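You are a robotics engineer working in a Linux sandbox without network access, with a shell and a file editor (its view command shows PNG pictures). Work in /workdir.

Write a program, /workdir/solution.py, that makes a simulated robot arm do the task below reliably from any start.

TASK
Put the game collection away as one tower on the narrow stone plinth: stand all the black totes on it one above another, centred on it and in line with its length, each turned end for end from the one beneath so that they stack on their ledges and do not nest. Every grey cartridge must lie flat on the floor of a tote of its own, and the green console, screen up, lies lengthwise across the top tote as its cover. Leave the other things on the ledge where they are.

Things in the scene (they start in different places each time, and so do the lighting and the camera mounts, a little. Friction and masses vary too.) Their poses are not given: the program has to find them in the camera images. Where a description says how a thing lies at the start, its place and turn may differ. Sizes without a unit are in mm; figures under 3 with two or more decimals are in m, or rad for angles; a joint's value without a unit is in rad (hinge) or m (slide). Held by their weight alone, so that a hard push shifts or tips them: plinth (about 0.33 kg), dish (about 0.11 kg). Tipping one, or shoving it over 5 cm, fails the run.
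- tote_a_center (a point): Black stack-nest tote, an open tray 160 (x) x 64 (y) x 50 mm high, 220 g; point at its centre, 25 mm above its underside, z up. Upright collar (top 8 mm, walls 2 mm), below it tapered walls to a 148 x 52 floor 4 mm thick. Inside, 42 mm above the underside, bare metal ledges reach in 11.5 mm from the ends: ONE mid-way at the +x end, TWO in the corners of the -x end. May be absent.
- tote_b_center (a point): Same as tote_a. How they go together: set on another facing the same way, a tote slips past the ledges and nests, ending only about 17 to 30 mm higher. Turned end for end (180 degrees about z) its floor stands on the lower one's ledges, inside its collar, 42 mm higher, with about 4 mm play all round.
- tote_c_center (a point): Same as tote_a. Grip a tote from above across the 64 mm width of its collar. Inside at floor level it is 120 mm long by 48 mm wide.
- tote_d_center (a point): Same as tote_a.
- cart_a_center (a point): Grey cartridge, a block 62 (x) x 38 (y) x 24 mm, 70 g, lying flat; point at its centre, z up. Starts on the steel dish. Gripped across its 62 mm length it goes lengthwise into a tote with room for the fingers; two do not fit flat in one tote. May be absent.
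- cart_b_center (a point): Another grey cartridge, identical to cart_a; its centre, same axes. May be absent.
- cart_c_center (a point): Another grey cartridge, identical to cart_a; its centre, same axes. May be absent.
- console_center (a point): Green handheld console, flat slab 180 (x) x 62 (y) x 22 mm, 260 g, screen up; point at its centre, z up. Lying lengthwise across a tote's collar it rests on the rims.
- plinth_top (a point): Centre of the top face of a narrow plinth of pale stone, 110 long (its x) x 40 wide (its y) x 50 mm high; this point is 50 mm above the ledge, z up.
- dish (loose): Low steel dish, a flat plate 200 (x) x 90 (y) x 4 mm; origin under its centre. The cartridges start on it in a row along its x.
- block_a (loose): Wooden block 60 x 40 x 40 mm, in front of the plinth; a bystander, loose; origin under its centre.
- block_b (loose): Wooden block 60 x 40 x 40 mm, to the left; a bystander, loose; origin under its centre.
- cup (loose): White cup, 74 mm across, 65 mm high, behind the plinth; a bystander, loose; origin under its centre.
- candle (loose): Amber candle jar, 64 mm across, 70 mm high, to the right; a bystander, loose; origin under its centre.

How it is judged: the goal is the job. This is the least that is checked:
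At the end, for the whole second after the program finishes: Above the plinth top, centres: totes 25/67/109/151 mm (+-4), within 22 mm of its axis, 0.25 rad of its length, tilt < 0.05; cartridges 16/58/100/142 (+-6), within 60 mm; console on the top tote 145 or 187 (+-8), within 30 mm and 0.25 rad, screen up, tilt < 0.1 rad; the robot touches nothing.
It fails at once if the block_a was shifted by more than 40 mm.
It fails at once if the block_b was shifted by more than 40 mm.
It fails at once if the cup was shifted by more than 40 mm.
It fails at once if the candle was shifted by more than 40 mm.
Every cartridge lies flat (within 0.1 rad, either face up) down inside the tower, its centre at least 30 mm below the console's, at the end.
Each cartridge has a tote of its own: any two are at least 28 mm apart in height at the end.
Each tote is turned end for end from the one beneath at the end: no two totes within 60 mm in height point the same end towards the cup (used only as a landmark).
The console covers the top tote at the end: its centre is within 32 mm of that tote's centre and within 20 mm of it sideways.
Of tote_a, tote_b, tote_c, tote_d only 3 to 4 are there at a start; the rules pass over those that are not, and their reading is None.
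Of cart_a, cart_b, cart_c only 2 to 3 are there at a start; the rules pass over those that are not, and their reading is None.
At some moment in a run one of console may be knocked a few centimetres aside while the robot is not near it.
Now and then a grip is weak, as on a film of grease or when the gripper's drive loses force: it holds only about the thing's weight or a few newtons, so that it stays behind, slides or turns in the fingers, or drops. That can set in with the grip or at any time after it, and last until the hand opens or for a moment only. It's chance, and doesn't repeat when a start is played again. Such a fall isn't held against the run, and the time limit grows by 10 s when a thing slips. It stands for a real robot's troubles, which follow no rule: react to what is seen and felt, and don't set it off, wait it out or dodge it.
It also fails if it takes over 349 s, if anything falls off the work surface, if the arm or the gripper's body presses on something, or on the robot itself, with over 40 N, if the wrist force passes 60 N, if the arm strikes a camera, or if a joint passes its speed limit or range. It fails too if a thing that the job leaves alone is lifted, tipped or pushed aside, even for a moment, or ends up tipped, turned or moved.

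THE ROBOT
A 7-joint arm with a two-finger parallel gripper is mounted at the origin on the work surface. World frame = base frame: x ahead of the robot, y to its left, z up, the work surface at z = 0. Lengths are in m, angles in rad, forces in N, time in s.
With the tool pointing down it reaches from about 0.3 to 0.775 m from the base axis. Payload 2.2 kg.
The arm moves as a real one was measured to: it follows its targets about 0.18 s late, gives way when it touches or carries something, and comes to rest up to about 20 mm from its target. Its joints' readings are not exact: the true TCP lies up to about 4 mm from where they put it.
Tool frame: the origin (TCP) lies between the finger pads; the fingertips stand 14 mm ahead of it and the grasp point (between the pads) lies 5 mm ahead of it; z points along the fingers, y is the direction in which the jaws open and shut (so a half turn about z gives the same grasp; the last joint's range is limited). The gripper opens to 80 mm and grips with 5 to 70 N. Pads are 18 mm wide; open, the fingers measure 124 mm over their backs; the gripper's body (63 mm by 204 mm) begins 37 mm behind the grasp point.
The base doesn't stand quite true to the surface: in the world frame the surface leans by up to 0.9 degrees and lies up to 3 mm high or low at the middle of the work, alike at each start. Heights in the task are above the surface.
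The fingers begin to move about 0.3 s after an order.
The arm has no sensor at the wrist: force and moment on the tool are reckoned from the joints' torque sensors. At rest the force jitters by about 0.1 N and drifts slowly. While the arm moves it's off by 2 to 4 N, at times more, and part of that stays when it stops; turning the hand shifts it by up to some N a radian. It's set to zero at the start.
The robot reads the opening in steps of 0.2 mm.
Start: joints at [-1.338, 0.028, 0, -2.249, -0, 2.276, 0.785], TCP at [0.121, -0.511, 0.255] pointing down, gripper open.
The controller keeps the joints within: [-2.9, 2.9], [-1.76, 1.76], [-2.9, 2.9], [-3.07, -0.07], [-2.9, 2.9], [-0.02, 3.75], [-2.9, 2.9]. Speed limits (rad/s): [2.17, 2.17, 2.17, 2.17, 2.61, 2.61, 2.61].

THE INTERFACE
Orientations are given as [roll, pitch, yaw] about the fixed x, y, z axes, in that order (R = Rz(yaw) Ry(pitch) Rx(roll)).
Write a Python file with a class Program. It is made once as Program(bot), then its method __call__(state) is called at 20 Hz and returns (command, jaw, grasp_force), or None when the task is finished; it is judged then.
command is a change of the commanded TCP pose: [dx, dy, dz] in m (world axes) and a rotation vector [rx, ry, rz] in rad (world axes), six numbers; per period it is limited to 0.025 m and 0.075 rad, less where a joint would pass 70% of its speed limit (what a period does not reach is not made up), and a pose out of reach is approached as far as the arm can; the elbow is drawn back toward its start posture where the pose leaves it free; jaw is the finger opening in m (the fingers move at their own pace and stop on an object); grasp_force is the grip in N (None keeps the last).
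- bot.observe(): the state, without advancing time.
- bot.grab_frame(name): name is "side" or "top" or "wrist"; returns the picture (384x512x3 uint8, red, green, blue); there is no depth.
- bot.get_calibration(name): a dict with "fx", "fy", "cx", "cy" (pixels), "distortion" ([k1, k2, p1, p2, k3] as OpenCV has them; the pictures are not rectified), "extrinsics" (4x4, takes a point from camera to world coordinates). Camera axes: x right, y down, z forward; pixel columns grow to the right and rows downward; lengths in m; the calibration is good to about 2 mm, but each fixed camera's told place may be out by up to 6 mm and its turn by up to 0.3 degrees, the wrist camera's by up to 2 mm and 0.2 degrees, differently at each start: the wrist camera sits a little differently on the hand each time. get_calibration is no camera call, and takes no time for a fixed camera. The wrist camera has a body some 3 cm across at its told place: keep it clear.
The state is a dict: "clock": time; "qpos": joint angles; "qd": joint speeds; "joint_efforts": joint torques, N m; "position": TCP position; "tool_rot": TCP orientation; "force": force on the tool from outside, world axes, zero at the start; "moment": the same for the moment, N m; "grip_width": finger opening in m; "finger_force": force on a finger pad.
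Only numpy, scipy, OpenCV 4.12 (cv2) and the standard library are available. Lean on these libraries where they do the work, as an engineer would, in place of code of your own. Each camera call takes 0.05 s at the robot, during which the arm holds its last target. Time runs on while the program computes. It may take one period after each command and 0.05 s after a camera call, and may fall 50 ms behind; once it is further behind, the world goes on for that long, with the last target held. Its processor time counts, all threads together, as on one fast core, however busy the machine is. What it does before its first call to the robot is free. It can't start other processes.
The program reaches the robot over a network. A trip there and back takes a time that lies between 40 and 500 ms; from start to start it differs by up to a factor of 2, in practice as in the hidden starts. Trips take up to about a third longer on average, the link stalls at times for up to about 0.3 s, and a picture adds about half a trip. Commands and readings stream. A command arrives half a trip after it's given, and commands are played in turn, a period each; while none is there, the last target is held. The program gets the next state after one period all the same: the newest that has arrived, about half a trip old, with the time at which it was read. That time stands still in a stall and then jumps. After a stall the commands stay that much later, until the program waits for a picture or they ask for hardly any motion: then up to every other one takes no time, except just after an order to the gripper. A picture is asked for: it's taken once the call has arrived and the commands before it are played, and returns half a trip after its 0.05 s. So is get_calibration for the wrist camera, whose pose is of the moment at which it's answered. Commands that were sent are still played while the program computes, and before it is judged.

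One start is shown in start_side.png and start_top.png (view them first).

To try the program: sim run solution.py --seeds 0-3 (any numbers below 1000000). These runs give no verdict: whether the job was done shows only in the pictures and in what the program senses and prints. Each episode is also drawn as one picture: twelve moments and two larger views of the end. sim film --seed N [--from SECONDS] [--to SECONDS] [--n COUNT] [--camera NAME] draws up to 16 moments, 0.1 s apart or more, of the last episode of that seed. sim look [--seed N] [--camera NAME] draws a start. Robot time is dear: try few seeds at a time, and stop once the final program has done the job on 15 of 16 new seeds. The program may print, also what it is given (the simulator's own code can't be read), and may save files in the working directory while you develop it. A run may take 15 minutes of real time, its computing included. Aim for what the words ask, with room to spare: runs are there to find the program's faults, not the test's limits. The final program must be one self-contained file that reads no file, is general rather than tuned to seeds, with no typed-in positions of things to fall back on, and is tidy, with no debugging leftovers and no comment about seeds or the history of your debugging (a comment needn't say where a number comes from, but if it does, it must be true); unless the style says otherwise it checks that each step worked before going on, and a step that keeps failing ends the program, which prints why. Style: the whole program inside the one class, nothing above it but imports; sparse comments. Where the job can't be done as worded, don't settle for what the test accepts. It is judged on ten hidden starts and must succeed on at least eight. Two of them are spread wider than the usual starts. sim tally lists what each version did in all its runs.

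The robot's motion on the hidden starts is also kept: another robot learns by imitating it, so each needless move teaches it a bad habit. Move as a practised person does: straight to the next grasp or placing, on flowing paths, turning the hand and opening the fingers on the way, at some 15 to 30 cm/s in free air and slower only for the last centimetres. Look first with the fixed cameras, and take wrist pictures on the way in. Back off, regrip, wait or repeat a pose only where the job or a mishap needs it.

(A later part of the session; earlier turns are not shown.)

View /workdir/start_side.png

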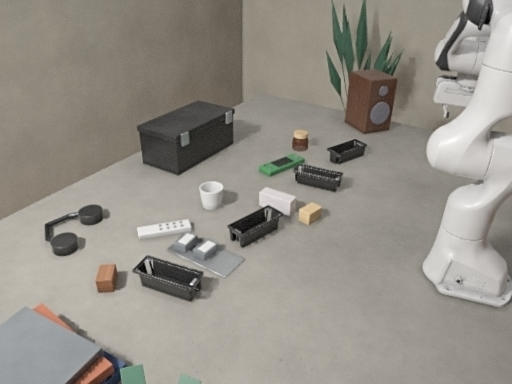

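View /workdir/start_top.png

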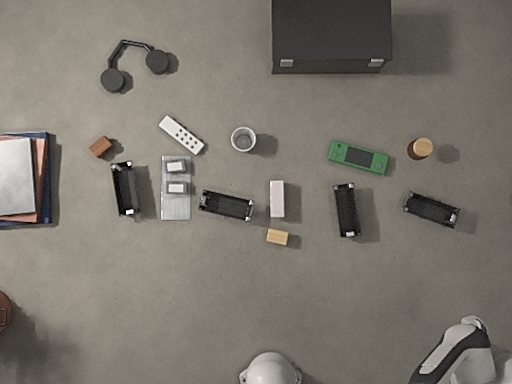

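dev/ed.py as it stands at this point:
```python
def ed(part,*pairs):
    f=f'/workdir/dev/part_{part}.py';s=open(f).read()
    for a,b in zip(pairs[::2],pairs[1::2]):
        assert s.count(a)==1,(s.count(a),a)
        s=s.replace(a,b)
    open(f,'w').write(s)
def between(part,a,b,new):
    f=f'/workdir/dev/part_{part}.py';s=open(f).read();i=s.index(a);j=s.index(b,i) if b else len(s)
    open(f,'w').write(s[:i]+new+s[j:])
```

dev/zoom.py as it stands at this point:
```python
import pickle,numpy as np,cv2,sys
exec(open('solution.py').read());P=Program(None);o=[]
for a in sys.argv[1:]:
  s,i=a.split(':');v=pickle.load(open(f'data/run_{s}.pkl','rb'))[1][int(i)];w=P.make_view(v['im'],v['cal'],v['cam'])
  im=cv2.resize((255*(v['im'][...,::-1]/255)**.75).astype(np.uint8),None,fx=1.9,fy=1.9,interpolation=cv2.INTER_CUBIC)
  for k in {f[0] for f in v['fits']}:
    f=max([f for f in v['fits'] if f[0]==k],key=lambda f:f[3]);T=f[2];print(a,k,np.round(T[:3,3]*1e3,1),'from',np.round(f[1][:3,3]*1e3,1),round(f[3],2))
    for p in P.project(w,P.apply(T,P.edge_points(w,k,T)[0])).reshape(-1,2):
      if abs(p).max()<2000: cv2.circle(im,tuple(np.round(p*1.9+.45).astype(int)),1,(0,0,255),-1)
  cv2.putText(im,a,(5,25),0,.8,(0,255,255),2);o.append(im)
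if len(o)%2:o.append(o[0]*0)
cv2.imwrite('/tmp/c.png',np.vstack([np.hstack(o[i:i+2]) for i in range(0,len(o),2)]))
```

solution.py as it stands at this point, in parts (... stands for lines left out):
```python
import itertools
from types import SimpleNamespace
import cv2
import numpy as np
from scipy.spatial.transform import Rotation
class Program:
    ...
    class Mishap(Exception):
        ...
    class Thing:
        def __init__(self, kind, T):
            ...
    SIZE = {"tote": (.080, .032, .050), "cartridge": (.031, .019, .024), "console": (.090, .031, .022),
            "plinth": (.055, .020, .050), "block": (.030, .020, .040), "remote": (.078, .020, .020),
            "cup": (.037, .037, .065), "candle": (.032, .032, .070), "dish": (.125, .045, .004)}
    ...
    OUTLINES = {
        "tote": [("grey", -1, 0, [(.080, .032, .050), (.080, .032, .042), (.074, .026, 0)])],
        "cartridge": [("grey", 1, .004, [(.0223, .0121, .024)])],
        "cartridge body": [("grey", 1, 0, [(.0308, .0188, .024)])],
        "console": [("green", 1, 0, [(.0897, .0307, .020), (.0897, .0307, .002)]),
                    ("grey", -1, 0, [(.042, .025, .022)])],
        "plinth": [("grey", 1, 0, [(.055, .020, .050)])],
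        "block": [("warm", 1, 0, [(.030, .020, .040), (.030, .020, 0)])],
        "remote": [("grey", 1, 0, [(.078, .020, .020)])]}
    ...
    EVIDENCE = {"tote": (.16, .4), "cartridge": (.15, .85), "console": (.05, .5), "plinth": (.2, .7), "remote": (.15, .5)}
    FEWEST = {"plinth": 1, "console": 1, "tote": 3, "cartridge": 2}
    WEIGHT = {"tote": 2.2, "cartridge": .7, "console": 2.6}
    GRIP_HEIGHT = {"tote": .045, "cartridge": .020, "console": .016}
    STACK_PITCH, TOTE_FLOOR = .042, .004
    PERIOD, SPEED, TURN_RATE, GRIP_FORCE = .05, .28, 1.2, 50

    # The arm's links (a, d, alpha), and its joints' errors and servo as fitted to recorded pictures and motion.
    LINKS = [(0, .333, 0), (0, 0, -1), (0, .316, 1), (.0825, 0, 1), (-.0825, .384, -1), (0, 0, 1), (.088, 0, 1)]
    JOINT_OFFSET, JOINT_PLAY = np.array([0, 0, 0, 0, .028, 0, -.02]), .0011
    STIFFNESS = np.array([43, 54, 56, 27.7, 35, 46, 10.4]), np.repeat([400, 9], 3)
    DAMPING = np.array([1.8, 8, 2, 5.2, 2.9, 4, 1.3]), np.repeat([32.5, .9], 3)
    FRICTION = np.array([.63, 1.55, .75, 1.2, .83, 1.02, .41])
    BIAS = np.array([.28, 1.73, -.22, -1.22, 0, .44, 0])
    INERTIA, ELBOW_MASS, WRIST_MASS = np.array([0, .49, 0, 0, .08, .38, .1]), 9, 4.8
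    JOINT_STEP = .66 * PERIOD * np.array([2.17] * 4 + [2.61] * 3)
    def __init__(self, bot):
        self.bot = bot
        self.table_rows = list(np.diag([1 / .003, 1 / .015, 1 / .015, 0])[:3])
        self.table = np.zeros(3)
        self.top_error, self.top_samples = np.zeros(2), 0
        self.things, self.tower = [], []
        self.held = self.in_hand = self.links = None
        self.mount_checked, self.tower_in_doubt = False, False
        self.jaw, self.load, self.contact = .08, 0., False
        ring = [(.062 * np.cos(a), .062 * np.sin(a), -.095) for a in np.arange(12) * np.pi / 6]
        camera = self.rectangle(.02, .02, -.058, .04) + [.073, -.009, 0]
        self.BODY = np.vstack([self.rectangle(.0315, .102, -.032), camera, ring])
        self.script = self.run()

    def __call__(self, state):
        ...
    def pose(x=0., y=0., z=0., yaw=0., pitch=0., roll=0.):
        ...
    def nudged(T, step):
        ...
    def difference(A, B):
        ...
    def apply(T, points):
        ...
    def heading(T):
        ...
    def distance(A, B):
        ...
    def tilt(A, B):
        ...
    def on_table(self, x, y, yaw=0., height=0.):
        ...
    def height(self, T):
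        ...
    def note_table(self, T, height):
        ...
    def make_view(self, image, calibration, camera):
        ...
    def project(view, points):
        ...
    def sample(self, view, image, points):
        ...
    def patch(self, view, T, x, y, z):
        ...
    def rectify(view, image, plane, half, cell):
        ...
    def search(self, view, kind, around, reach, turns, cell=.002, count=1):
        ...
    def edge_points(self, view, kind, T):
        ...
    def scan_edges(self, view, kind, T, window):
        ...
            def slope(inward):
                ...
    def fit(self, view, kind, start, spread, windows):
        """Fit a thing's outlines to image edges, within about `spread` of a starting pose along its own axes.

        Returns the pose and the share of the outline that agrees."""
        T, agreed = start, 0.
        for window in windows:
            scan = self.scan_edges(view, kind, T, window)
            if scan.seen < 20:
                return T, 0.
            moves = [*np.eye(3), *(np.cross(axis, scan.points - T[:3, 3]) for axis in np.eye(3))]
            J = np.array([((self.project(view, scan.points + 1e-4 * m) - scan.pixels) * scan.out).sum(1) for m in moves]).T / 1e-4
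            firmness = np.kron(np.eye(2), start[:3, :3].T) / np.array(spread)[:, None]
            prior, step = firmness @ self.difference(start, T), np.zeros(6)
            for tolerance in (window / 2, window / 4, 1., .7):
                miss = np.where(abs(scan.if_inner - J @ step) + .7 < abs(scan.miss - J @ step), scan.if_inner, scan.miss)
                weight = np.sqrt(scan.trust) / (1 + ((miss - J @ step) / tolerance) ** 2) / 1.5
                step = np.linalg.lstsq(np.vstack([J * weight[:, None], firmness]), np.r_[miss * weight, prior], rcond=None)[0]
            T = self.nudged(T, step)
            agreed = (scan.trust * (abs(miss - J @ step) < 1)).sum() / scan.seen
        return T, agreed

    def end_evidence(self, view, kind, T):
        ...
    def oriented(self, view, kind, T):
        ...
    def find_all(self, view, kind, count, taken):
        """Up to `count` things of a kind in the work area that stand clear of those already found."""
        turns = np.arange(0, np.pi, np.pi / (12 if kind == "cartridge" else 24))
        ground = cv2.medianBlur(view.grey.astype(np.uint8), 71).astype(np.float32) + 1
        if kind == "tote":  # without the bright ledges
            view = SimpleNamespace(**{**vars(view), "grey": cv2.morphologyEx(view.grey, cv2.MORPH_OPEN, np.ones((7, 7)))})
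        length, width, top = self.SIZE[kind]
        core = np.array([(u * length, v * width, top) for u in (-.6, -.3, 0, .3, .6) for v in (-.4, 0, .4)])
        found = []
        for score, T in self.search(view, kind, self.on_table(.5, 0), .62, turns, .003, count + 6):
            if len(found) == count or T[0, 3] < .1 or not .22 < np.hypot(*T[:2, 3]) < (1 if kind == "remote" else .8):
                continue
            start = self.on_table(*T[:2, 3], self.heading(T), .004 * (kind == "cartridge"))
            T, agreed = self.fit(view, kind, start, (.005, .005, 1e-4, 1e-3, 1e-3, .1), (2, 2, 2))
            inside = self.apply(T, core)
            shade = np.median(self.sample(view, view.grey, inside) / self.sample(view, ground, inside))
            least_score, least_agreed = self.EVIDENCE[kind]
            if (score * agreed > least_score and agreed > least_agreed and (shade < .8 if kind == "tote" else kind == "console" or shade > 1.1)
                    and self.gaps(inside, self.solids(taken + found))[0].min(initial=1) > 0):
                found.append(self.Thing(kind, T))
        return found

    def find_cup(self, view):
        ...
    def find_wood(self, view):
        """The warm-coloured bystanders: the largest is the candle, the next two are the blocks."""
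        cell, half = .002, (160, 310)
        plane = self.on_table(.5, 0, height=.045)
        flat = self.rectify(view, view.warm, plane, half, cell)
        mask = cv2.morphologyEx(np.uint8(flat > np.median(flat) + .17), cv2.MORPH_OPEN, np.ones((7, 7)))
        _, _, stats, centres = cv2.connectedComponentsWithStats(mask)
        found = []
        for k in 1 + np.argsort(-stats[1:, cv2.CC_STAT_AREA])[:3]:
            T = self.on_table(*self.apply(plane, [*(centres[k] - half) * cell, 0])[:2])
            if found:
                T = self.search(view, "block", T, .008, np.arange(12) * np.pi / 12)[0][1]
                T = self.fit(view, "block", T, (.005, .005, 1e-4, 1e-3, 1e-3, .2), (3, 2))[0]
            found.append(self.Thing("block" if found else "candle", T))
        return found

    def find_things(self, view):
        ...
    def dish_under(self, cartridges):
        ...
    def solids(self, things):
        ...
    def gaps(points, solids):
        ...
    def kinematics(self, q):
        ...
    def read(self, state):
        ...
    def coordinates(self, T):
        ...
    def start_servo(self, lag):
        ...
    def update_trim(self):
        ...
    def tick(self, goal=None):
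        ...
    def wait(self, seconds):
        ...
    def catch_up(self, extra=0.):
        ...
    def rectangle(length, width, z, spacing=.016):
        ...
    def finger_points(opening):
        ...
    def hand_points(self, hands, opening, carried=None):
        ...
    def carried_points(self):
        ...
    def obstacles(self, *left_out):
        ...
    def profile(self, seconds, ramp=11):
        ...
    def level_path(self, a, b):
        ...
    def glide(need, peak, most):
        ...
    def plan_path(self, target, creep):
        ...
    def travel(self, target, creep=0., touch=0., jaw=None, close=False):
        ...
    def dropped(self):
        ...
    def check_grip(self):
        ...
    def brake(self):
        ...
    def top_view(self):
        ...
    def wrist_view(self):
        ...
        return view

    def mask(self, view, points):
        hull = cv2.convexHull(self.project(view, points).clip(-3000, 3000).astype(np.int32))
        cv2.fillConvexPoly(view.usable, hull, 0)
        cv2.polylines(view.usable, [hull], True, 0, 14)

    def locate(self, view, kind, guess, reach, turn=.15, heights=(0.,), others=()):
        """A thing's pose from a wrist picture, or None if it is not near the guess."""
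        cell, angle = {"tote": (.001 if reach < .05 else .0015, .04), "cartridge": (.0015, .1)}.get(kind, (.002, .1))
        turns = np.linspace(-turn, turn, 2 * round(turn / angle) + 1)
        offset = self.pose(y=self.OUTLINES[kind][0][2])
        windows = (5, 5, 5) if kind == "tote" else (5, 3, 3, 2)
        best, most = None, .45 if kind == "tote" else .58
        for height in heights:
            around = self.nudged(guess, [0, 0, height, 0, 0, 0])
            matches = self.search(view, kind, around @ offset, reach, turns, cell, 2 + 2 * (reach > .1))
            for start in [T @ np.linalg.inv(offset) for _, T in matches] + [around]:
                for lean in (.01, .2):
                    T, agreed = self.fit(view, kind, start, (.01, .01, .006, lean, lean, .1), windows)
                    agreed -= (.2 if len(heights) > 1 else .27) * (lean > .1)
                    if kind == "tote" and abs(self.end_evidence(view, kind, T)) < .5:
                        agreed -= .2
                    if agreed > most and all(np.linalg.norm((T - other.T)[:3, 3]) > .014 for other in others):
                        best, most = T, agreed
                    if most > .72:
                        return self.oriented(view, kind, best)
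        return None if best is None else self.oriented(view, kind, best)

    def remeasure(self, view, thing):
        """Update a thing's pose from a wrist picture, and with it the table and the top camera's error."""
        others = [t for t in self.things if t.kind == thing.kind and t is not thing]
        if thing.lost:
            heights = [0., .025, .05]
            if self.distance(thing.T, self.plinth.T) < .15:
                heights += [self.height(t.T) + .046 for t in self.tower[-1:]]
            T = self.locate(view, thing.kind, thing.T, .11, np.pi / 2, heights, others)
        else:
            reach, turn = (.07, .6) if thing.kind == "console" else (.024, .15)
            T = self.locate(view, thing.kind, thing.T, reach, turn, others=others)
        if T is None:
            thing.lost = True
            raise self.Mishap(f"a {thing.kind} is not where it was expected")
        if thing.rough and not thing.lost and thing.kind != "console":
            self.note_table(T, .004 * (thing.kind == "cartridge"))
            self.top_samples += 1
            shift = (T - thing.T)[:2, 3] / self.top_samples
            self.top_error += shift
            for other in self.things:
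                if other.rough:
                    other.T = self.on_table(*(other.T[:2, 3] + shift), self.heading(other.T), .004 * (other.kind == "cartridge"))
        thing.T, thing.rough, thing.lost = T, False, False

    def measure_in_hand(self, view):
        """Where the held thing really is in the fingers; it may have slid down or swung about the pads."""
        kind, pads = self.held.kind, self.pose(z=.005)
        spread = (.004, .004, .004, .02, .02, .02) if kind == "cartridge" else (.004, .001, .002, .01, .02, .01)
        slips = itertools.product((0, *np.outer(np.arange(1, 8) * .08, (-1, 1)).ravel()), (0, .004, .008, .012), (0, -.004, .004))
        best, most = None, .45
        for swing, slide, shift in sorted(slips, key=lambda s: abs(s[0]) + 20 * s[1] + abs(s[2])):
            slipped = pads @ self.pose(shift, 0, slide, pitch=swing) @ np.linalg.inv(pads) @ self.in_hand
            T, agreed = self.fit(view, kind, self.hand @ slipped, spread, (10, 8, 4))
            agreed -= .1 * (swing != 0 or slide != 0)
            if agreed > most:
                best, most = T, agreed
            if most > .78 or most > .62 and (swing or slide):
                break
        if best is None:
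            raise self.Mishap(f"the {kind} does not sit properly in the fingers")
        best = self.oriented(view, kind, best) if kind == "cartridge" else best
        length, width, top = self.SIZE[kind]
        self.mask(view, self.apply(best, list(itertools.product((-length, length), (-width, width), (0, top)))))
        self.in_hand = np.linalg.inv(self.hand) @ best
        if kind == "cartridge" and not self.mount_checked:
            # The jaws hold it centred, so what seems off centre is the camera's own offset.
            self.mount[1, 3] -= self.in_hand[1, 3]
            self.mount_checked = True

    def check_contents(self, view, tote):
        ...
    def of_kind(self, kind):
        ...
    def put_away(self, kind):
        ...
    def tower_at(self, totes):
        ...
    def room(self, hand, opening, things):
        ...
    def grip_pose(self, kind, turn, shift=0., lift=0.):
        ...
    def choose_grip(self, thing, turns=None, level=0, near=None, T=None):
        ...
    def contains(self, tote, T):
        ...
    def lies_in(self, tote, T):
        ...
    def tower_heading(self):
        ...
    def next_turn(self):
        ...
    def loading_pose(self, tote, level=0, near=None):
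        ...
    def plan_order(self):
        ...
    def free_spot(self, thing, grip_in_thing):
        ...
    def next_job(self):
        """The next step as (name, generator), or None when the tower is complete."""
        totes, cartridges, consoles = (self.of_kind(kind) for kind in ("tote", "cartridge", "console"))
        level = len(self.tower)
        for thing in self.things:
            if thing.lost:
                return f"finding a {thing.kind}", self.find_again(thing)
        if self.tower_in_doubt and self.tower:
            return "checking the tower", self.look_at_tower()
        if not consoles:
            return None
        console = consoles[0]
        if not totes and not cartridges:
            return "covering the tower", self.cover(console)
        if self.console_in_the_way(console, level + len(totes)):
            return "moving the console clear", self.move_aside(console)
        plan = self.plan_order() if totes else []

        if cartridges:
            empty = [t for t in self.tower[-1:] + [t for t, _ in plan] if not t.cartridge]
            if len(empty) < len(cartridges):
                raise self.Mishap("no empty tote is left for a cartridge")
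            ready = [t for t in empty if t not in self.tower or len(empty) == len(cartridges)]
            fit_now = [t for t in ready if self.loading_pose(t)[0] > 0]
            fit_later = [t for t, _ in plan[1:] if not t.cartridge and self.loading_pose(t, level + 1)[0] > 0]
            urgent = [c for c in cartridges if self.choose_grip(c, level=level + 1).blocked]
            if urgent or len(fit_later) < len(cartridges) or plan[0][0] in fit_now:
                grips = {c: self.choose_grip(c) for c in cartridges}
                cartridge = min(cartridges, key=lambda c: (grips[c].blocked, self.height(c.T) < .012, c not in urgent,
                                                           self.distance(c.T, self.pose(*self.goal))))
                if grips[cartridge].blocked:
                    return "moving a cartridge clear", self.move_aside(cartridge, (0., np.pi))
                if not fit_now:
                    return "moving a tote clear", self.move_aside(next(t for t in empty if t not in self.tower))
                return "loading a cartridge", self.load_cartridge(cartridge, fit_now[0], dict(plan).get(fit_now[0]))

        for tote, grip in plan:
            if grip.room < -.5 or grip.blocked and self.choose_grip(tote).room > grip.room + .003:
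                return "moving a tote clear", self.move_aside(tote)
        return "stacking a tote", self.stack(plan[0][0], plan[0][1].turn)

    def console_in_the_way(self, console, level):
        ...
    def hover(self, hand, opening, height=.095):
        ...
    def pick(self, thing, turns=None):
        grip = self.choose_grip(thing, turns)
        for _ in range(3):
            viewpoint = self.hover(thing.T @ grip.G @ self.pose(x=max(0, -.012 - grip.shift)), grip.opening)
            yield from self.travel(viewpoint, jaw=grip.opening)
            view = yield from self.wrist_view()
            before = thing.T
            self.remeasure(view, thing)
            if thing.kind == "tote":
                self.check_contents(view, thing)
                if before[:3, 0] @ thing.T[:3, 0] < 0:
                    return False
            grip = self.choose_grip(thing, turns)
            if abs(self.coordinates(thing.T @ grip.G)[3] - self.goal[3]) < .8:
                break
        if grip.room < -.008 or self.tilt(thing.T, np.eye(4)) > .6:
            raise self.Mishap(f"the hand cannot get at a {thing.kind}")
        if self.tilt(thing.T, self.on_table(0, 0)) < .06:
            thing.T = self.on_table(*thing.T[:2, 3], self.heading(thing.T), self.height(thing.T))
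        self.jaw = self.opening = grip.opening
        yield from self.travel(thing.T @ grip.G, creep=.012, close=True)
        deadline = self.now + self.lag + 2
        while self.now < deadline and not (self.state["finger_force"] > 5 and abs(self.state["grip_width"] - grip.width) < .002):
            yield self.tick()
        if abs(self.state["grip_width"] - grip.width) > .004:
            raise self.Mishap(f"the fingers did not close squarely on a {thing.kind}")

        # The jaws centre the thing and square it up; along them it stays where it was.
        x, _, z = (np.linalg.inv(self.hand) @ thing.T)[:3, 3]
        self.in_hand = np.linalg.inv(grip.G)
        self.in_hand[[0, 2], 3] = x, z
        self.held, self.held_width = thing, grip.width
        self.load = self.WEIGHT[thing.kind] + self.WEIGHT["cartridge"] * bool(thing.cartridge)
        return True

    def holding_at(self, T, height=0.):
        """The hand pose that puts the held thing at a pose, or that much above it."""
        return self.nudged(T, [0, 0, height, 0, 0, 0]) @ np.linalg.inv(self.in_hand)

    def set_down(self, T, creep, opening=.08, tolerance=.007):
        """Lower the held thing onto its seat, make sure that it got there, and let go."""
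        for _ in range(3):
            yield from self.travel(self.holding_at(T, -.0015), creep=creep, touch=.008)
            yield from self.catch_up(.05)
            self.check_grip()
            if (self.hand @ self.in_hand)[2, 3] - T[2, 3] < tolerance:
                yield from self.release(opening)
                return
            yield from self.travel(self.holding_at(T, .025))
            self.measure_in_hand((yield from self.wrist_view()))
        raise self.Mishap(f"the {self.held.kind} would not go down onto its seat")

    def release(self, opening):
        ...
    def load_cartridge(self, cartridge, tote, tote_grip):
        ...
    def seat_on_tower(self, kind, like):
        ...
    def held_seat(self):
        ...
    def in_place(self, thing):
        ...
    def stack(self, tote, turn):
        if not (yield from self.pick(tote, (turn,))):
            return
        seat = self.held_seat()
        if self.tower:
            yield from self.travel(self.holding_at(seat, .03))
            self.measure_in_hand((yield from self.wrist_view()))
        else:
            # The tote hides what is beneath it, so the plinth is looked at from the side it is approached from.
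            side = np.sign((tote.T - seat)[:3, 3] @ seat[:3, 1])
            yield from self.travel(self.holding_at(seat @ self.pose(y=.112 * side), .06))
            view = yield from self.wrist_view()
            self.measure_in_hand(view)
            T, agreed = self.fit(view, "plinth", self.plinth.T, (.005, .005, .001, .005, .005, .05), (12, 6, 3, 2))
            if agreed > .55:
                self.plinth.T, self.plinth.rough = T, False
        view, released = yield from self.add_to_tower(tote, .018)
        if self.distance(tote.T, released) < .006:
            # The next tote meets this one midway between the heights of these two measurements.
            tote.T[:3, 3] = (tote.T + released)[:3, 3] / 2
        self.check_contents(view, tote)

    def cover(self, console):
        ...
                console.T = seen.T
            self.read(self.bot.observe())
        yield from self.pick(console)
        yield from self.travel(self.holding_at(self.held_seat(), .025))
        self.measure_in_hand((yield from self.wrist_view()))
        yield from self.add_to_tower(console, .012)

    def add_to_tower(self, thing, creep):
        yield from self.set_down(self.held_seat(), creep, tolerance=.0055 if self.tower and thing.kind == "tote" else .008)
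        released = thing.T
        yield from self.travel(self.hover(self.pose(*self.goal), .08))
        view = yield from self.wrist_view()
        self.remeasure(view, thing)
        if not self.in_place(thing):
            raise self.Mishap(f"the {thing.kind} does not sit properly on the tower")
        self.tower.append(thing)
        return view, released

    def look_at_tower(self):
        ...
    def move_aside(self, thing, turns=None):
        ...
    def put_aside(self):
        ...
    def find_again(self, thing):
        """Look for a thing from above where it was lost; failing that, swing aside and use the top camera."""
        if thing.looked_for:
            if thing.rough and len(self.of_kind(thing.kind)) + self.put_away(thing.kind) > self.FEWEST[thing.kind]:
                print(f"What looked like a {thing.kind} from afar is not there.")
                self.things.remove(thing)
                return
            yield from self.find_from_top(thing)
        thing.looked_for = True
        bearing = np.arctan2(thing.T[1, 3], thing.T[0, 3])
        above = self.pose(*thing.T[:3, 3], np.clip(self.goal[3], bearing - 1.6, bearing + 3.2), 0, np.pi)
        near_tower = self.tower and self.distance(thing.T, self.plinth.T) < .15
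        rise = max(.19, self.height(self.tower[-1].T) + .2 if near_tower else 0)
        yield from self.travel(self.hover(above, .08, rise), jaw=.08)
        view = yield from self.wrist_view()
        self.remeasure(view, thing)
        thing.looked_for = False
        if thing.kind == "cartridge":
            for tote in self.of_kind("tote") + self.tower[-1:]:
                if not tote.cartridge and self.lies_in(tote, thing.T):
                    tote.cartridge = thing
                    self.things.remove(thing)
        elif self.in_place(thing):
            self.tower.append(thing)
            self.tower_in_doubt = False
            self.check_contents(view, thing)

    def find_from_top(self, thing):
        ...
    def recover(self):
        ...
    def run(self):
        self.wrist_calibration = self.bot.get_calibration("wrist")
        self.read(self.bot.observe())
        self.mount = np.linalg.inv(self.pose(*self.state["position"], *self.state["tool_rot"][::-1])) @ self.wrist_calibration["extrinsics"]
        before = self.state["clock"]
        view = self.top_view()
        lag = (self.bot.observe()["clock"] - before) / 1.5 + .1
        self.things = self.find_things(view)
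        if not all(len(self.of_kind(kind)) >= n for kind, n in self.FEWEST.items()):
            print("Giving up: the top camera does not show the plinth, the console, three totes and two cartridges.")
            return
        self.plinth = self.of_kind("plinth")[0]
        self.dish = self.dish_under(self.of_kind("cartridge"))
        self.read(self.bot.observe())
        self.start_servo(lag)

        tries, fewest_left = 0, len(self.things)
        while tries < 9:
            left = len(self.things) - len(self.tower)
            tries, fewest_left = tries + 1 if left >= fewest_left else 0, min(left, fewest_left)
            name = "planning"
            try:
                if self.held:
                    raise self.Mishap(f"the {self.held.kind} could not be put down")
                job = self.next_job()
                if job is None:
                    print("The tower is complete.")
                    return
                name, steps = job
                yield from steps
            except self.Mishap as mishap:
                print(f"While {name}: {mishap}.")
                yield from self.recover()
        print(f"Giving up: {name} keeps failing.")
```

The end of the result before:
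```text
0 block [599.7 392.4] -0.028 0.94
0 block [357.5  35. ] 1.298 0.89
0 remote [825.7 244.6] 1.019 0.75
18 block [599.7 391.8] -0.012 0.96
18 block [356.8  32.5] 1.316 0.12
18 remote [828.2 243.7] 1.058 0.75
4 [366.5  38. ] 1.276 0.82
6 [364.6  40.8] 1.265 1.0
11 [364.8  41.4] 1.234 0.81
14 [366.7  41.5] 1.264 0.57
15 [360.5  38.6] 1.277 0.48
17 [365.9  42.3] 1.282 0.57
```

```bash
cd /workdir; python3 - <<'E'
import pickle,numpy as np,glob
R=[]
for k,fn in enumerate(['data/keep/%s.pkl'%n for n in 'b3 c6 c7 c8 c9 d15 d16 d18 d19'.split()]):
    r=[]
    for v in pickle.load(open(fn,'rb'))[1]:
        if v['cal']['fx']>400: continue
        for kind in('tote','console','cartridge'):
            f=[f for f in v['fits'] if f[0]==kind and f[4][0]==.01 and f[4][3]<.1 and f[3]>.85 and f[2][2,3]<.014]
            if f: T=f[-1][2]; r.append([kind=='tote',kind=='console',T[0,3]-.5,T[1,3],T[2,3]])
    r=np.array(r,float);r=r[(r[:,0]+r[:,1])>0]
    print(fn,len(r),np.linalg.lstsq(np.c_[np.ones(len(r)),r[:,2:4]],r[:,4],rcond=None)[0].round(4));R.append(r)
r=np.vstack(R);A=np.c_[np.ones(len(r)),r[:,2:4]];c=np.linalg.lstsq(A,r[:,4],rcond=None)[0];print(c.round(4),(A@c-r[:,4]).std())
E
```

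```text
data/keep/b3.pkl 4 [ 0.0027  0.0152 -0.007 ]
data/keep/c6.pkl 4 [ 0.0037 -0.0028 -0.0034]
data/keep/c7.pkl 5 [ 0.0023 -0.0086 -0.004 ]
data/keep/c8.pkl 2 [-0.0409 -0.079  -0.1143]
data/keep/c9.pkl 2 [-0.0133 -0.112  -0.0145]
data/keep/d15.pkl 9 [ 0.0032 -0.0072 -0.0031]
data/keep/d16.pkl 8 [ 0.0033 -0.0057 -0.0037]
data/keep/d18.pkl 4 [ 0.0037 -0.0107 -0.0025]
data/keep/d19.pkl 4 [ 0.0017 -0.0029 -0.0048]
[ 0.0031 -0.0036 -0.0036] 0.0007682207262908024
```

```bash
cd /workdir/dev; python3 - <<'E'
from ed import *
ed('head','''        self.table_rows = list(np.diag([1 / .003, 1 / .015, 1 / .015, 0])[:3])
        self.table = np.zeros(3)
''','''        self.table = self.TABLE
        self.table_rows = list(np.c_[np.eye(3), self.TABLE] / [[.003], [.007], [.007]])
''','''    # The arm's links (a''','''    # The surface's level and lean as the wrist camera has measured them; each run refines them.
    TABLE = np.array([.003, -.005, -.0035])
    # The arm's links (a''')
ed('vision','''                miss = np.where(abs(scan.if_inner - J @ step) + .7 < abs(scan.miss - J @ step), scan.if_inner, scan.miss)
''','''                inner = abs(scan.if_inner - J @ step) + .7 < abs(scan.miss - J @ step)
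                miss = np.where(inner, scan.if_inner, scan.miss)
''','''(scan.trust * (abs(miss - J @ step) < 1)).sum()''','''(scan.trust * (1 - .4 * inner) * (abs(miss - J @ step) < 1)).sum()''',
'''        return found


    def dish''','''        return found

    def dish''')
between('task','    def locate(','        if thing.rough and not thing.lost','''    def locate(self, view, kind, guess, reach, turn=.15, heights=(0.,), wanted=lambda T: True):
        """A thing's pose from a wrist picture, or None if it is not near the guess."""
        cell, angle = {"tote": (.001 if reach < .05 else .0015, .04), "cartridge": (.0015, .1)}.get(kind, (.002, .1))
        turns = np.linspace(-turn, turn, 2 * round(turn / angle) + 1)
        offset = self.pose(y=self.OUTLINES[kind][0][2])
        windows = (5, 5, 5) if kind == "tote" else (5, 3, 3, 2)
        best, most = None, .45 if kind == "tote" else .58
        for height in heights:
            around = self.nudged(guess, [0, 0, height, 0, 0, 0])
            matches = self.search(view, kind, around @ offset, reach, turns, cell, 2 + 2 * (reach > .1))
            for start, lean in itertools.product([T @ np.linalg.inv(offset) for _, T in matches] + [around], (.01, .2)):
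                T, agreed = self.fit(view, kind, start, (.01, .01, .006, lean, lean, .1), windows)
                agreed -= (.2 if reach > .1 else .27) * (lean > .1)
                if kind == "tote" and abs(self.end_evidence(view, kind, T)) < .5:
                    agreed -= .2
                if agreed > most and wanted(T):
                    best, most = T, agreed
                if most > .78:
                    return self.oriented(view, kind, best)
        return None if best is None else self.oriented(view, kind, best)

    def is_another(self, thing, T):
        """Whether a pose is that of another thing of the same kind."""
        if thing.kind == "cartridge" and any(t.cartridge and self.lies_in(t, T) for t in self.things):
            return True
        return any(t is not thing and t.kind == thing.kind and not t.lost and np.linalg.norm((T - t.T)[:3, 3]) < .014
                   for t in self.things)

    def remeasure(self, view, thing):
        """Update a thing's pose from a wrist picture, and with it the table and the top camera's error."""
        if thing.lost:
            reach, turn, heights = .11, np.pi / 2, [0., .025, .05]
            if self.distance(thing.T, self.plinth.T) < .15:
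                heights += [self.height(t.T) + .046 for t in self.tower[-1:]]
        elif thing.kind == "console":
            reach, turn, heights = .07, .6, [0.]
        else:
            reach, turn, heights = .024, .15, [0., .005, -.005, .01]
        T = self.locate(view, thing.kind, thing.T, reach, turn, heights, lambda T: not self.is_another(thing, T))
        if T is None:
            thing.lost = True
            raise self.Mishap(f"a {thing.kind} is not where it was expected")
''')
ed('task','''(.004, .001, .002, .01, .02, .01)''','''(.004, .0005, .002, .01, .02, .01)''',
'''        for swing, slide, shift in sorted(slips, key=lambda s: abs(s[0]) + 20 * s[1] + abs(s[2])):''',
'''        for k, (swing, slide, shift) in enumerate(sorted(slips, key=lambda s: abs(s[0]) + 20 * s[1] + abs(s[2]))):''',
'''            agreed -= .1 * (swing != 0 or slide != 0)
''','''            agreed -= .08 * (swing != 0 or slide != 0)
''','''            if most > .78 or most > .62 and (swing or slide):''','''            if most > max(.62, .9 - .008 * k):''')
E
cd ..; cat dev/part_head.py dev/part_vision.py dev/part_ctrl.py dev/part_task.py > solution.py
cat > dev/replay3.py <<'E'
import pickle,numpy as np,sys,glob,time
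exec(open('solution.py').read())
class Q(Program):
    def fit(s,*a):
        r=super().fit(*a);s.q.append(round(float(r[1]),2));return r
P=Q(None);rng=np.random.default_rng(0);S=[];A=[];N=[]
for fn in sys.argv[1:]:
  for i,v in enumerate(pickle.load(open(fn,'rb'))[1][:30]):
    if v['cal']['fx']>400 or 'usable' not in v: continue
    w=P.make_view(v['im'],v['cal'],v['cam']);w.usable=v['usable']
    f=[f for f in v['fits'] if f[0]=='tote' and f[4][0]==.01]
    if f and len(f)<12:
        G=max(f[::2],key=lambda f:f[3])[2];P.q=[];G=P.locate(w,'tote',G,.024,.15,[0,.005,-.005,.01]);R=[];qs=[]
        if G is None: print(fn[-8:],i,'none');continue
        for k in range(6):
            P.q=[];T=P.locate(w,'tote',P.nudged(G,rng.normal(size=6)*[.005,.005,.004,.004,.004,.03]),.024,.15,[0,.005,-.005,.01]);qs.append(max(P.q[::2]));N.append(len(P.q))
            if T is not None: R.append(P.difference(T,G if T[:3,0]@G[:3,0]>0 else G@P.pose(yaw=np.pi)))
        R=np.array(R).reshape(-1,6)*1e3;sp=np.ptp(R,axis=0) if len(R) else np.ones(6)*9;S.append(sp);A.append(min(qs))
        if len(R)<6 or sp[:2].max()>1.8 or sp[2]>3.5 or sp[3:5].max()>35: print(fn[-8:],i,len(R),qs,sp.round(1),(G[:3,3]*1e3).round(1))
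    f=[f for f in v['fits'] if f[4][0]==.004]
    if f:
        w.usable[:]=1;w.usable[:4]=w.usable[-4:]=0;w.usable[:,:4]=w.usable[:,-4:]=0
        P.links=None;P.read(v['state'])
        for fg in np.split(P.finger_points(P.state["grip_width"]), 2): P.mask(w, P.apply(P.hand, fg))
        P.held=P.Thing(f[0][0],None);a=P.in_hand=np.linalg.inv(P.hand)@f[0][1];P.mount_checked=True;P.q=[];t=time.process_time()
        try: P.measure_in_hand(w)
        except P.Mishap: print('fail')
        old=np.linalg.inv(P.hand)@max(f,key=lambda f:f[3])[2];d=P.difference(P.in_hand,old)*1e3
        if abs(d[:3]).max()>1 or len(P.q)>12: print('  inhand',fn[-8:],i,f[0][0],d.round(1),len(P.q),max(P.q),P.q[0],'%.2fs'%(time.process_time()-t))
print(len(S),np.mean(S,0).round(2),np.percentile(A,[0,5,50]),np.mean(N))
E
OMP_NUM_THREADS=1 python3 dev/replay3.py data/keep/{b3,c6,c7,c8,c9,d15,d16,d18,d19}.pkl
```

```text
p/c6.pkl 22 6 [0.68, 0.67, 0.69, 0.69, 0.7, 0.68] [1.8 0.7 2.1 6.  7.3 4.3] [423.  -82.8   5.1]
  inhand p/c7.pkl 17 tote [ 0.1 -1.1  4.4 -2.2 -7.6 -0.3] 2 0.9 0.9 0.01s
  inhand p/c7.pkl 18 tote [  0.6  -0.9   5.  -11.3   3.    0.2] 5 0.95 0.8 0.02s
  inhand p/c7.pkl 19 tote [  0.7  -0.8   5.  -12.    4.5   0.3] 4 0.97 0.8 0.01s
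  inhand p/c7.pkl 20 tote [  0.7  -0.8   5.  -11.9   4.3  -0. ] 4 0.97 0.8 0.01s
  inhand p/c8.pkl 7 tote [ 0.1  1.1  2.8  4.  -2.7  2.1] 4 0.97 0.78 0.02s
p/c9.pkl 8 6 [0.83, 0.8, 0.81, 0.68, 0.83, 0.83] [ 2.8  2.3  6.6 10.2  7.2  0.9] [460.6 190.8   2.3]
  inhand /d16.pkl 9 tote [ 0.2  0.8  2.3  8.8 -0.2  1.4] 4 0.97 0.83 0.02s
/d18.pkl 9 6 [0.69, 0.69, 0.69, 0.68, 0.68, 0.69] [ 2.8  5.4  6.5 13.2  9.5 10. ] [ 515.8 -454.3    4.5]
/d18.pkl 15 6 [0.64, 0.73, 0.75, 0.74, 0.74, 0.64] [1.8 4.4 5.4 6.8 6.6 2.1] [479.6  88.4  -1.4]
  inhand /d18.pkl 20 console [-0.   0.  -0.1  0.1 -1.5  0.1] 13 0.81 0.81 0.05s
/d19.pkl 4 6 [0.82, 0.86, 0.55, 0.84, 0.84, 0.85] [ 0.3  1.9  9.3 16.8  7.6  0.9] [ 3.734e+02  4.680e+02 -2.000e-01]
91 [0.42 0.5  0.78 8.23 7.4  1.37] [0.55  0.645 0.89 ] 4.016483516483516
```

```bash
cd /workdir; python3 dev/zoom.py 18:9 18:15 19:4 9:8
```

View /tmp/c.png

```text
18:9 cartridge [ 520.4 -453.6    8.8] from [ 519.7 -454.1    8.4] 1.0
18:9 tote [ 5.136e+02 -4.513e+02 -2.000e-01] from [ 514.9 -453.     4.6] 0.74
18:15 tote [479.6  88.2  -1.2] from [481.3  88.1   2.7] 0.65
19:4 cartridge [378.3 463.4   4.1] from [377.7 463.1   3.8] 1.0
19:4 tote [ 3.734e+02  4.680e+02 -2.000e-01] from [372.6 469.5   0.8] 0.86
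9:8 cartridge [429.2 154.4 115. ] from [430.4 155.5 114.3] 1.0
9:8 tote [460.6 190.7   2.3] from [ 4.600e+02  1.915e+02 -3.000e-01] 0.82
```

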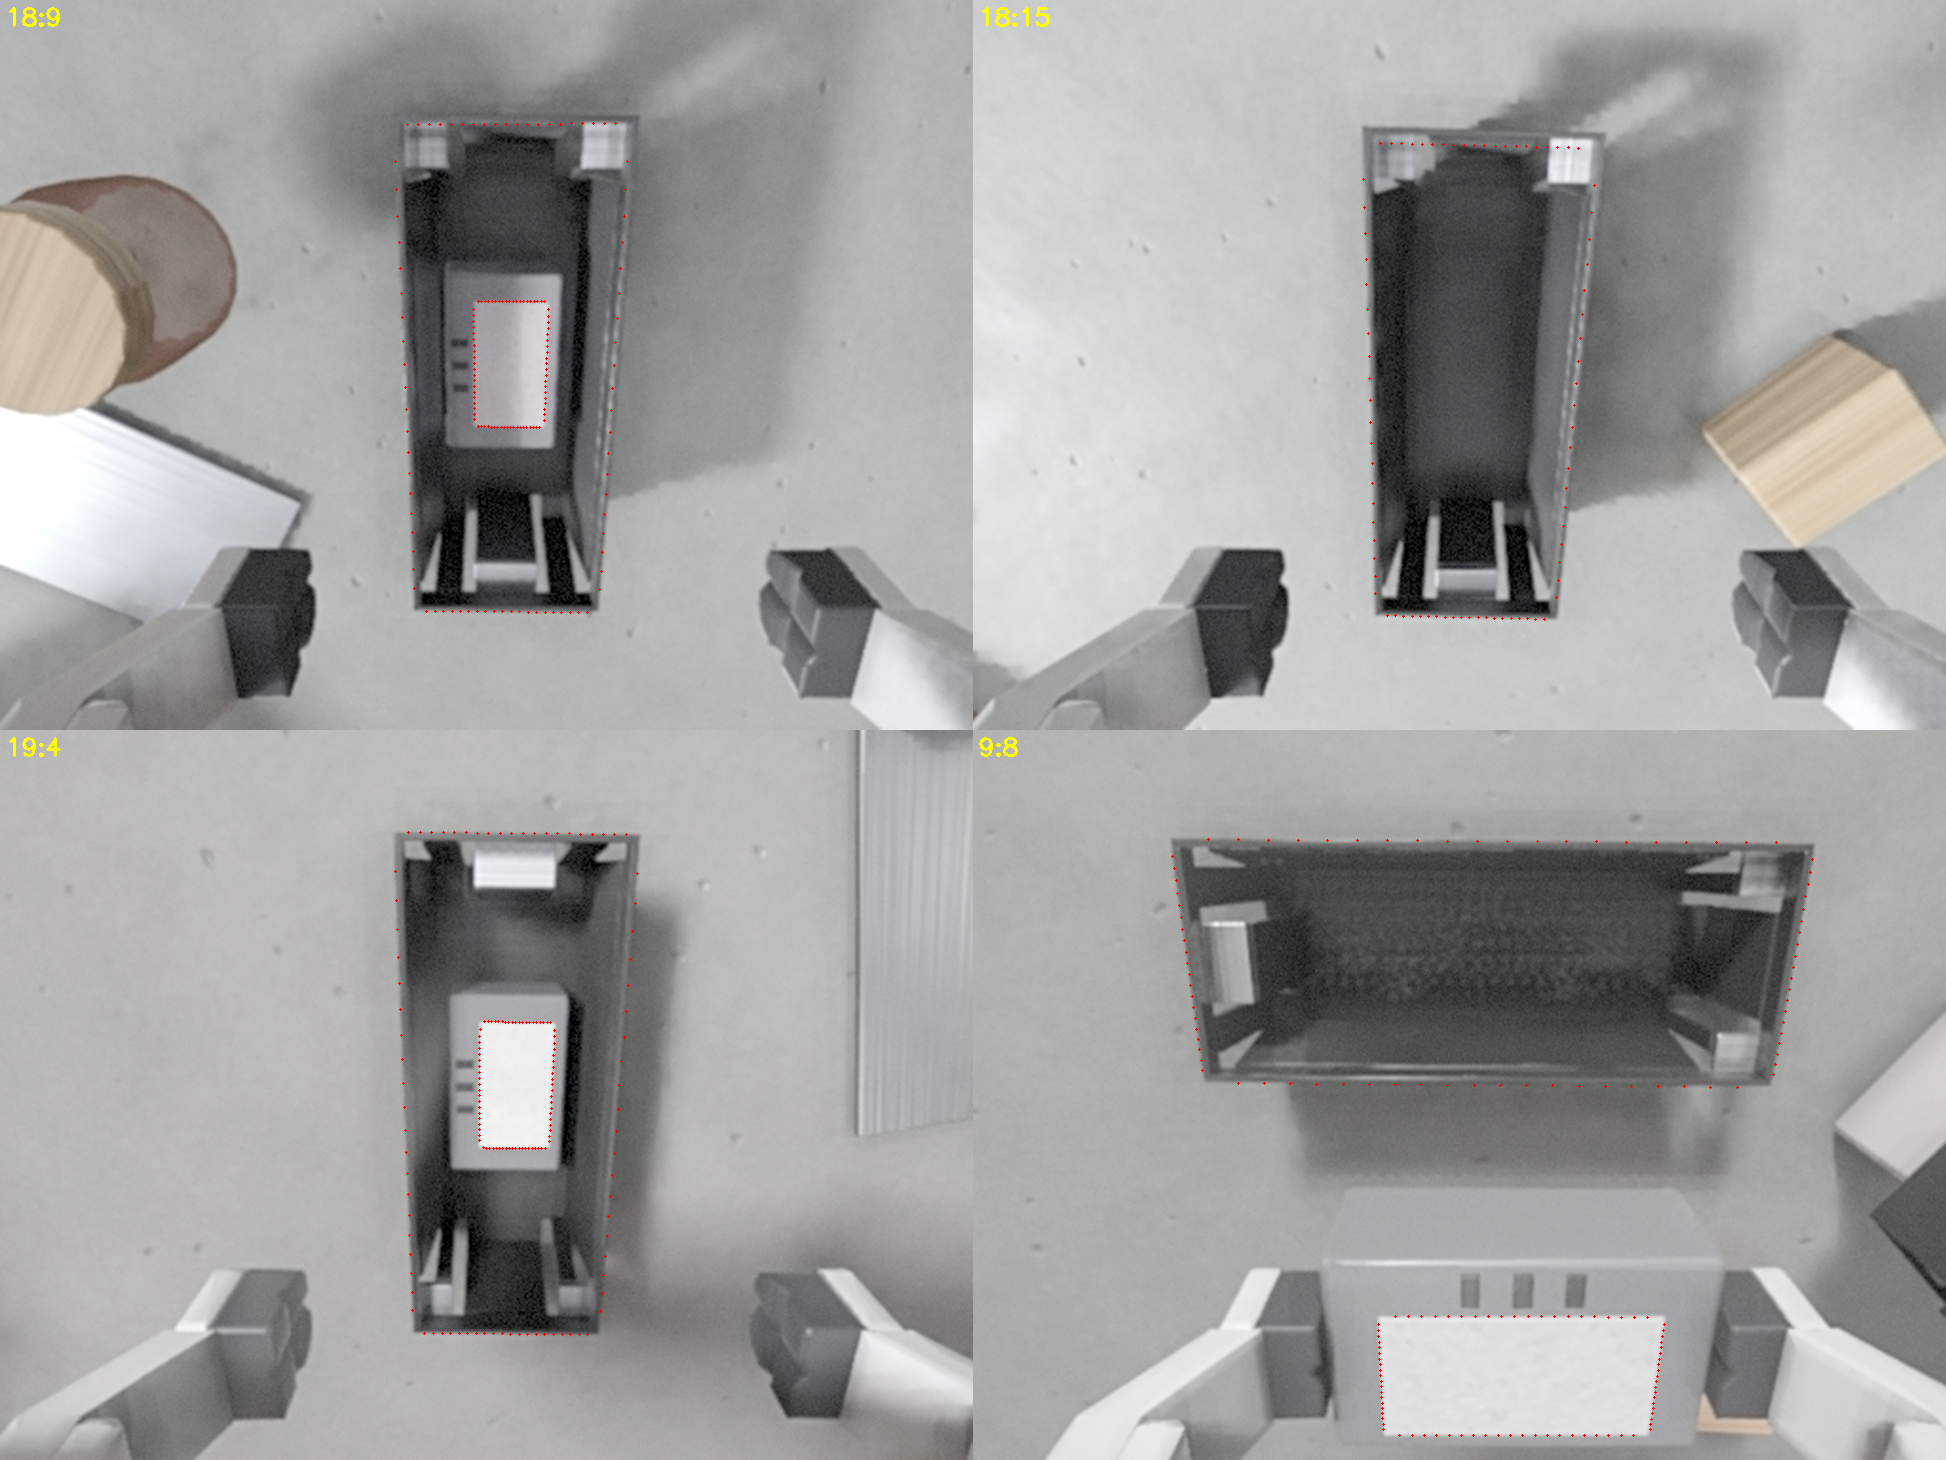

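```bash
cd /workdir/dev; python3 - <<'E'
from ed import *
ed('task','''                agreed -= (.2 if reach > .1 else .27) * (lean > .1)
                if kind == "tote" and abs(self.end_evidence(view, kind, T)) < .5:
                    agreed -= .2
''','''                agreed -= (.2 if reach > .1 else .27) * (lean > .1)
                if kind == "tote":
                    agreed -= .2 * (abs(self.end_evidence(view, kind, T)) < .5)
                    agreed -= (reach < .1) * np.interp(abs((T - guess)[2, 3]), [.002, .005], [0, .1])
''',
'''        if self.tower_in_doubt and self.tower:
''','''        covered = any(self.height(t.T) > .04 and self.distance(t.T, self.plinth.T) < .07 for t in totes + consoles)
        if self.tower_in_doubt and self.tower and not covered:
''',
'''    def set_down(self, T, creep, opening=.08, tolerance=.007):''','''    def set_down(self, T, creep, opening=.08, tolerance=.012):''',
'''        for _ in range(3):
            yield from self.travel(self.holding_at(T, -.0015), creep=creep, touch=.008)
''','''        for attempt in range(2):
            if attempt:
                yield from self.travel(self.holding_at(T, .025))
                self.measure_in_hand((yield from self.wrist_view()))
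            yield from self.travel(self.holding_at(T, -.0015), creep=creep, touch=.008)
''','''                return
            yield from self.travel(self.holding_at(T, .025))
            self.measure_in_hand((yield from self.wrist_view()))
''','''                return
''',
'''            T, agreed = self.fit(view, "plinth", self.plinth.T, (.005, .005, .001, .005, .005, .05), (12, 6, 3, 2))
            if agreed > .55:
                self.plinth.T, self.plinth.rough = T, False
''','''            self.measure_plinth(view)
''',
'''    def measure_in_hand(''','''    def measure_plinth(self, view):
        for start in (self.plinth.T, self.search(view, "plinth", self.plinth.T, .03, np.linspace(-.3, .3, 7))[0][1]):
            T, agreed = self.fit(view, "plinth", start, (.005, .005, .001, .005, .005, .05), (12, 6, 3, 2))
            if agreed > .55:
                self.plinth.T, self.plinth.rough = T, False
                return

    def measure_in_hand(''',
'''    def add_to_tower(self, thing, creep):
''','''    def add_to_tower(self, thing, creep):
        self.tower_in_doubt = True
''','''        self.tower.append(thing)
        return view, released''','''        self.tower.append(thing)
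        self.tower_in_doubt = False
        return view, released''')
between('task','        tries, fewest_left = 0',None,'''        tries, fewest_left, failures = 0, len(self.things), []
        while True:
            tries, left = tries + 1, len(self.things) - len(self.tower)
            if left < fewest_left:
                tries, fewest_left, failures = 0, left, []
            name = "planning"
            try:
                job = self.next_job()
                if job is None:
                    print("The tower is complete.")
                    return
                name, steps = job
                if tries > 14:
                    print(f"Giving up: {name} brings the tower no further.")
                    return
                yield from steps
            except self.Mishap as mishap:
                failures.append(f"{name}: {mishap}")
                print(f"While {failures[-1]}.")
                yield from self.recover()
                if self.held or failures.count(failures[-1]) > 3:
                    print("Giving up: " + (f"the {self.held.kind} cannot be put down." if self.held else f"{name} keeps failing."))
                    return
''')
E
cd ..; cat dev/part_head.py dev/part_vision.py dev/part_ctrl.py dev/part_task.py > solution.py
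OMP_NUM_THREADS=1 python3 dev/replay3.py data/keep/{b3,c6,c7,c8,c9,d15,d16,d18,d19}.pkl | grep -v inhand; cat dev/counts.py; OMP_NUM_THREADS=1 python3 dev/counts.py | tail
```

```text
p/c6.pkl 22 6 [0.7, 0.68, 0.7, 0.67, 0.67, 0.71] [ 2.   1.3  2.2  4.8  4.8 14.6] [421.2 -83.2   3.1]
p/c7.pkl 21 6 [0.75, 0.73, 0.73, 0.73, 0.74, 0.72] [ 5.6  2.5  7.  11.1 10.3  3.1] [462.1 -99.6   3.2]
p/c7.pkl 27 4 [0.73, 0.73, 0.73, 0.72, 0.71, 0.73] [0.1 0.1 0.3 2.  1.2 0.7] [426.1  99.5 183.9]
p/c9.pkl 8 6 [0.83, 0.82, 0.81, 0.68, 0.83, 0.83] [5.  4.6 7.2 9.6 7.8 0.4] [460.6 190.8   2.3]
p/c9.pkl 12 6 [0.71, 0.73, 0.72, 0.72, 0.69, 0.73] [6.7 1.  7.7 2.8 9.7 2. ] [502.4 108.9   2.4]
/d18.pkl 9 6 [0.69, 0.69, 0.69, 0.68, 0.68, 0.69] [ 3.   5.   6.6  9.2 12.8 10.2] [ 515.8 -454.3    4.5]
/d18.pkl 15 6 [0.64, 0.73, 0.75, 0.74, 0.74, 0.64] [1.9 4.4 5.4 6.8 7.2 2.2] [479.6  88.4  -1.4]
/d19.pkl 4 6 [0.82, 0.86, 0.55, 0.84, 0.84, 0.85] [ 0.3  1.9  9.3 16.8  7.6  0.9] [ 3.734e+02  4.680e+02 -2.000e-01]
91 [0.58 0.56 0.95 8.22 7.41 1.48] [0.55  0.645 0.89 ] 5.184981684981685
import pickle,numpy as np
exec(''.join(open(f'dev/part_{p}.py').read() for p in ('head','vision','ctrl','task')))
P=Program(None);o=[]
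for s in range(64):
    d=pickle.load(open(f'data/s{s}.pkl','rb'));v=P.make_view(d['top'],d['top_cal'],d['top_cal']['extrinsics'])
    th=P.find_things(v);k=[t.kind for t in th];o.append('%d:%d%d%s'%(s,k.count('tote'),k.count('cartridge'),'' if 'console' in k and 'plinth' in k and 'remote' in k else '!'))
print(*o)
0:32 1:33 2:32 3:32 4:32 5:42 6:32 7:42 8:42 9:43 10:33 11:32 12:33 13:42 14:43 15:43 16:33 17:32 18:42 19:32 20:42 21:33 22:33 23:33 24:32 25:43 26:42 27:33 28:33 29:32 30:32 31:43 32:32 33:43 34:32 35:42 36:43 37:43 38:42 39:42 40:32 41:42 42:43 43:32 44:33 45:33 46:33 47:32 48:33 49:42 50:33 51:42 52:43 53:32 54:43 55:33 56:43 57:32 58:32 59:33 60:33 61:42 62:33 63:42
```

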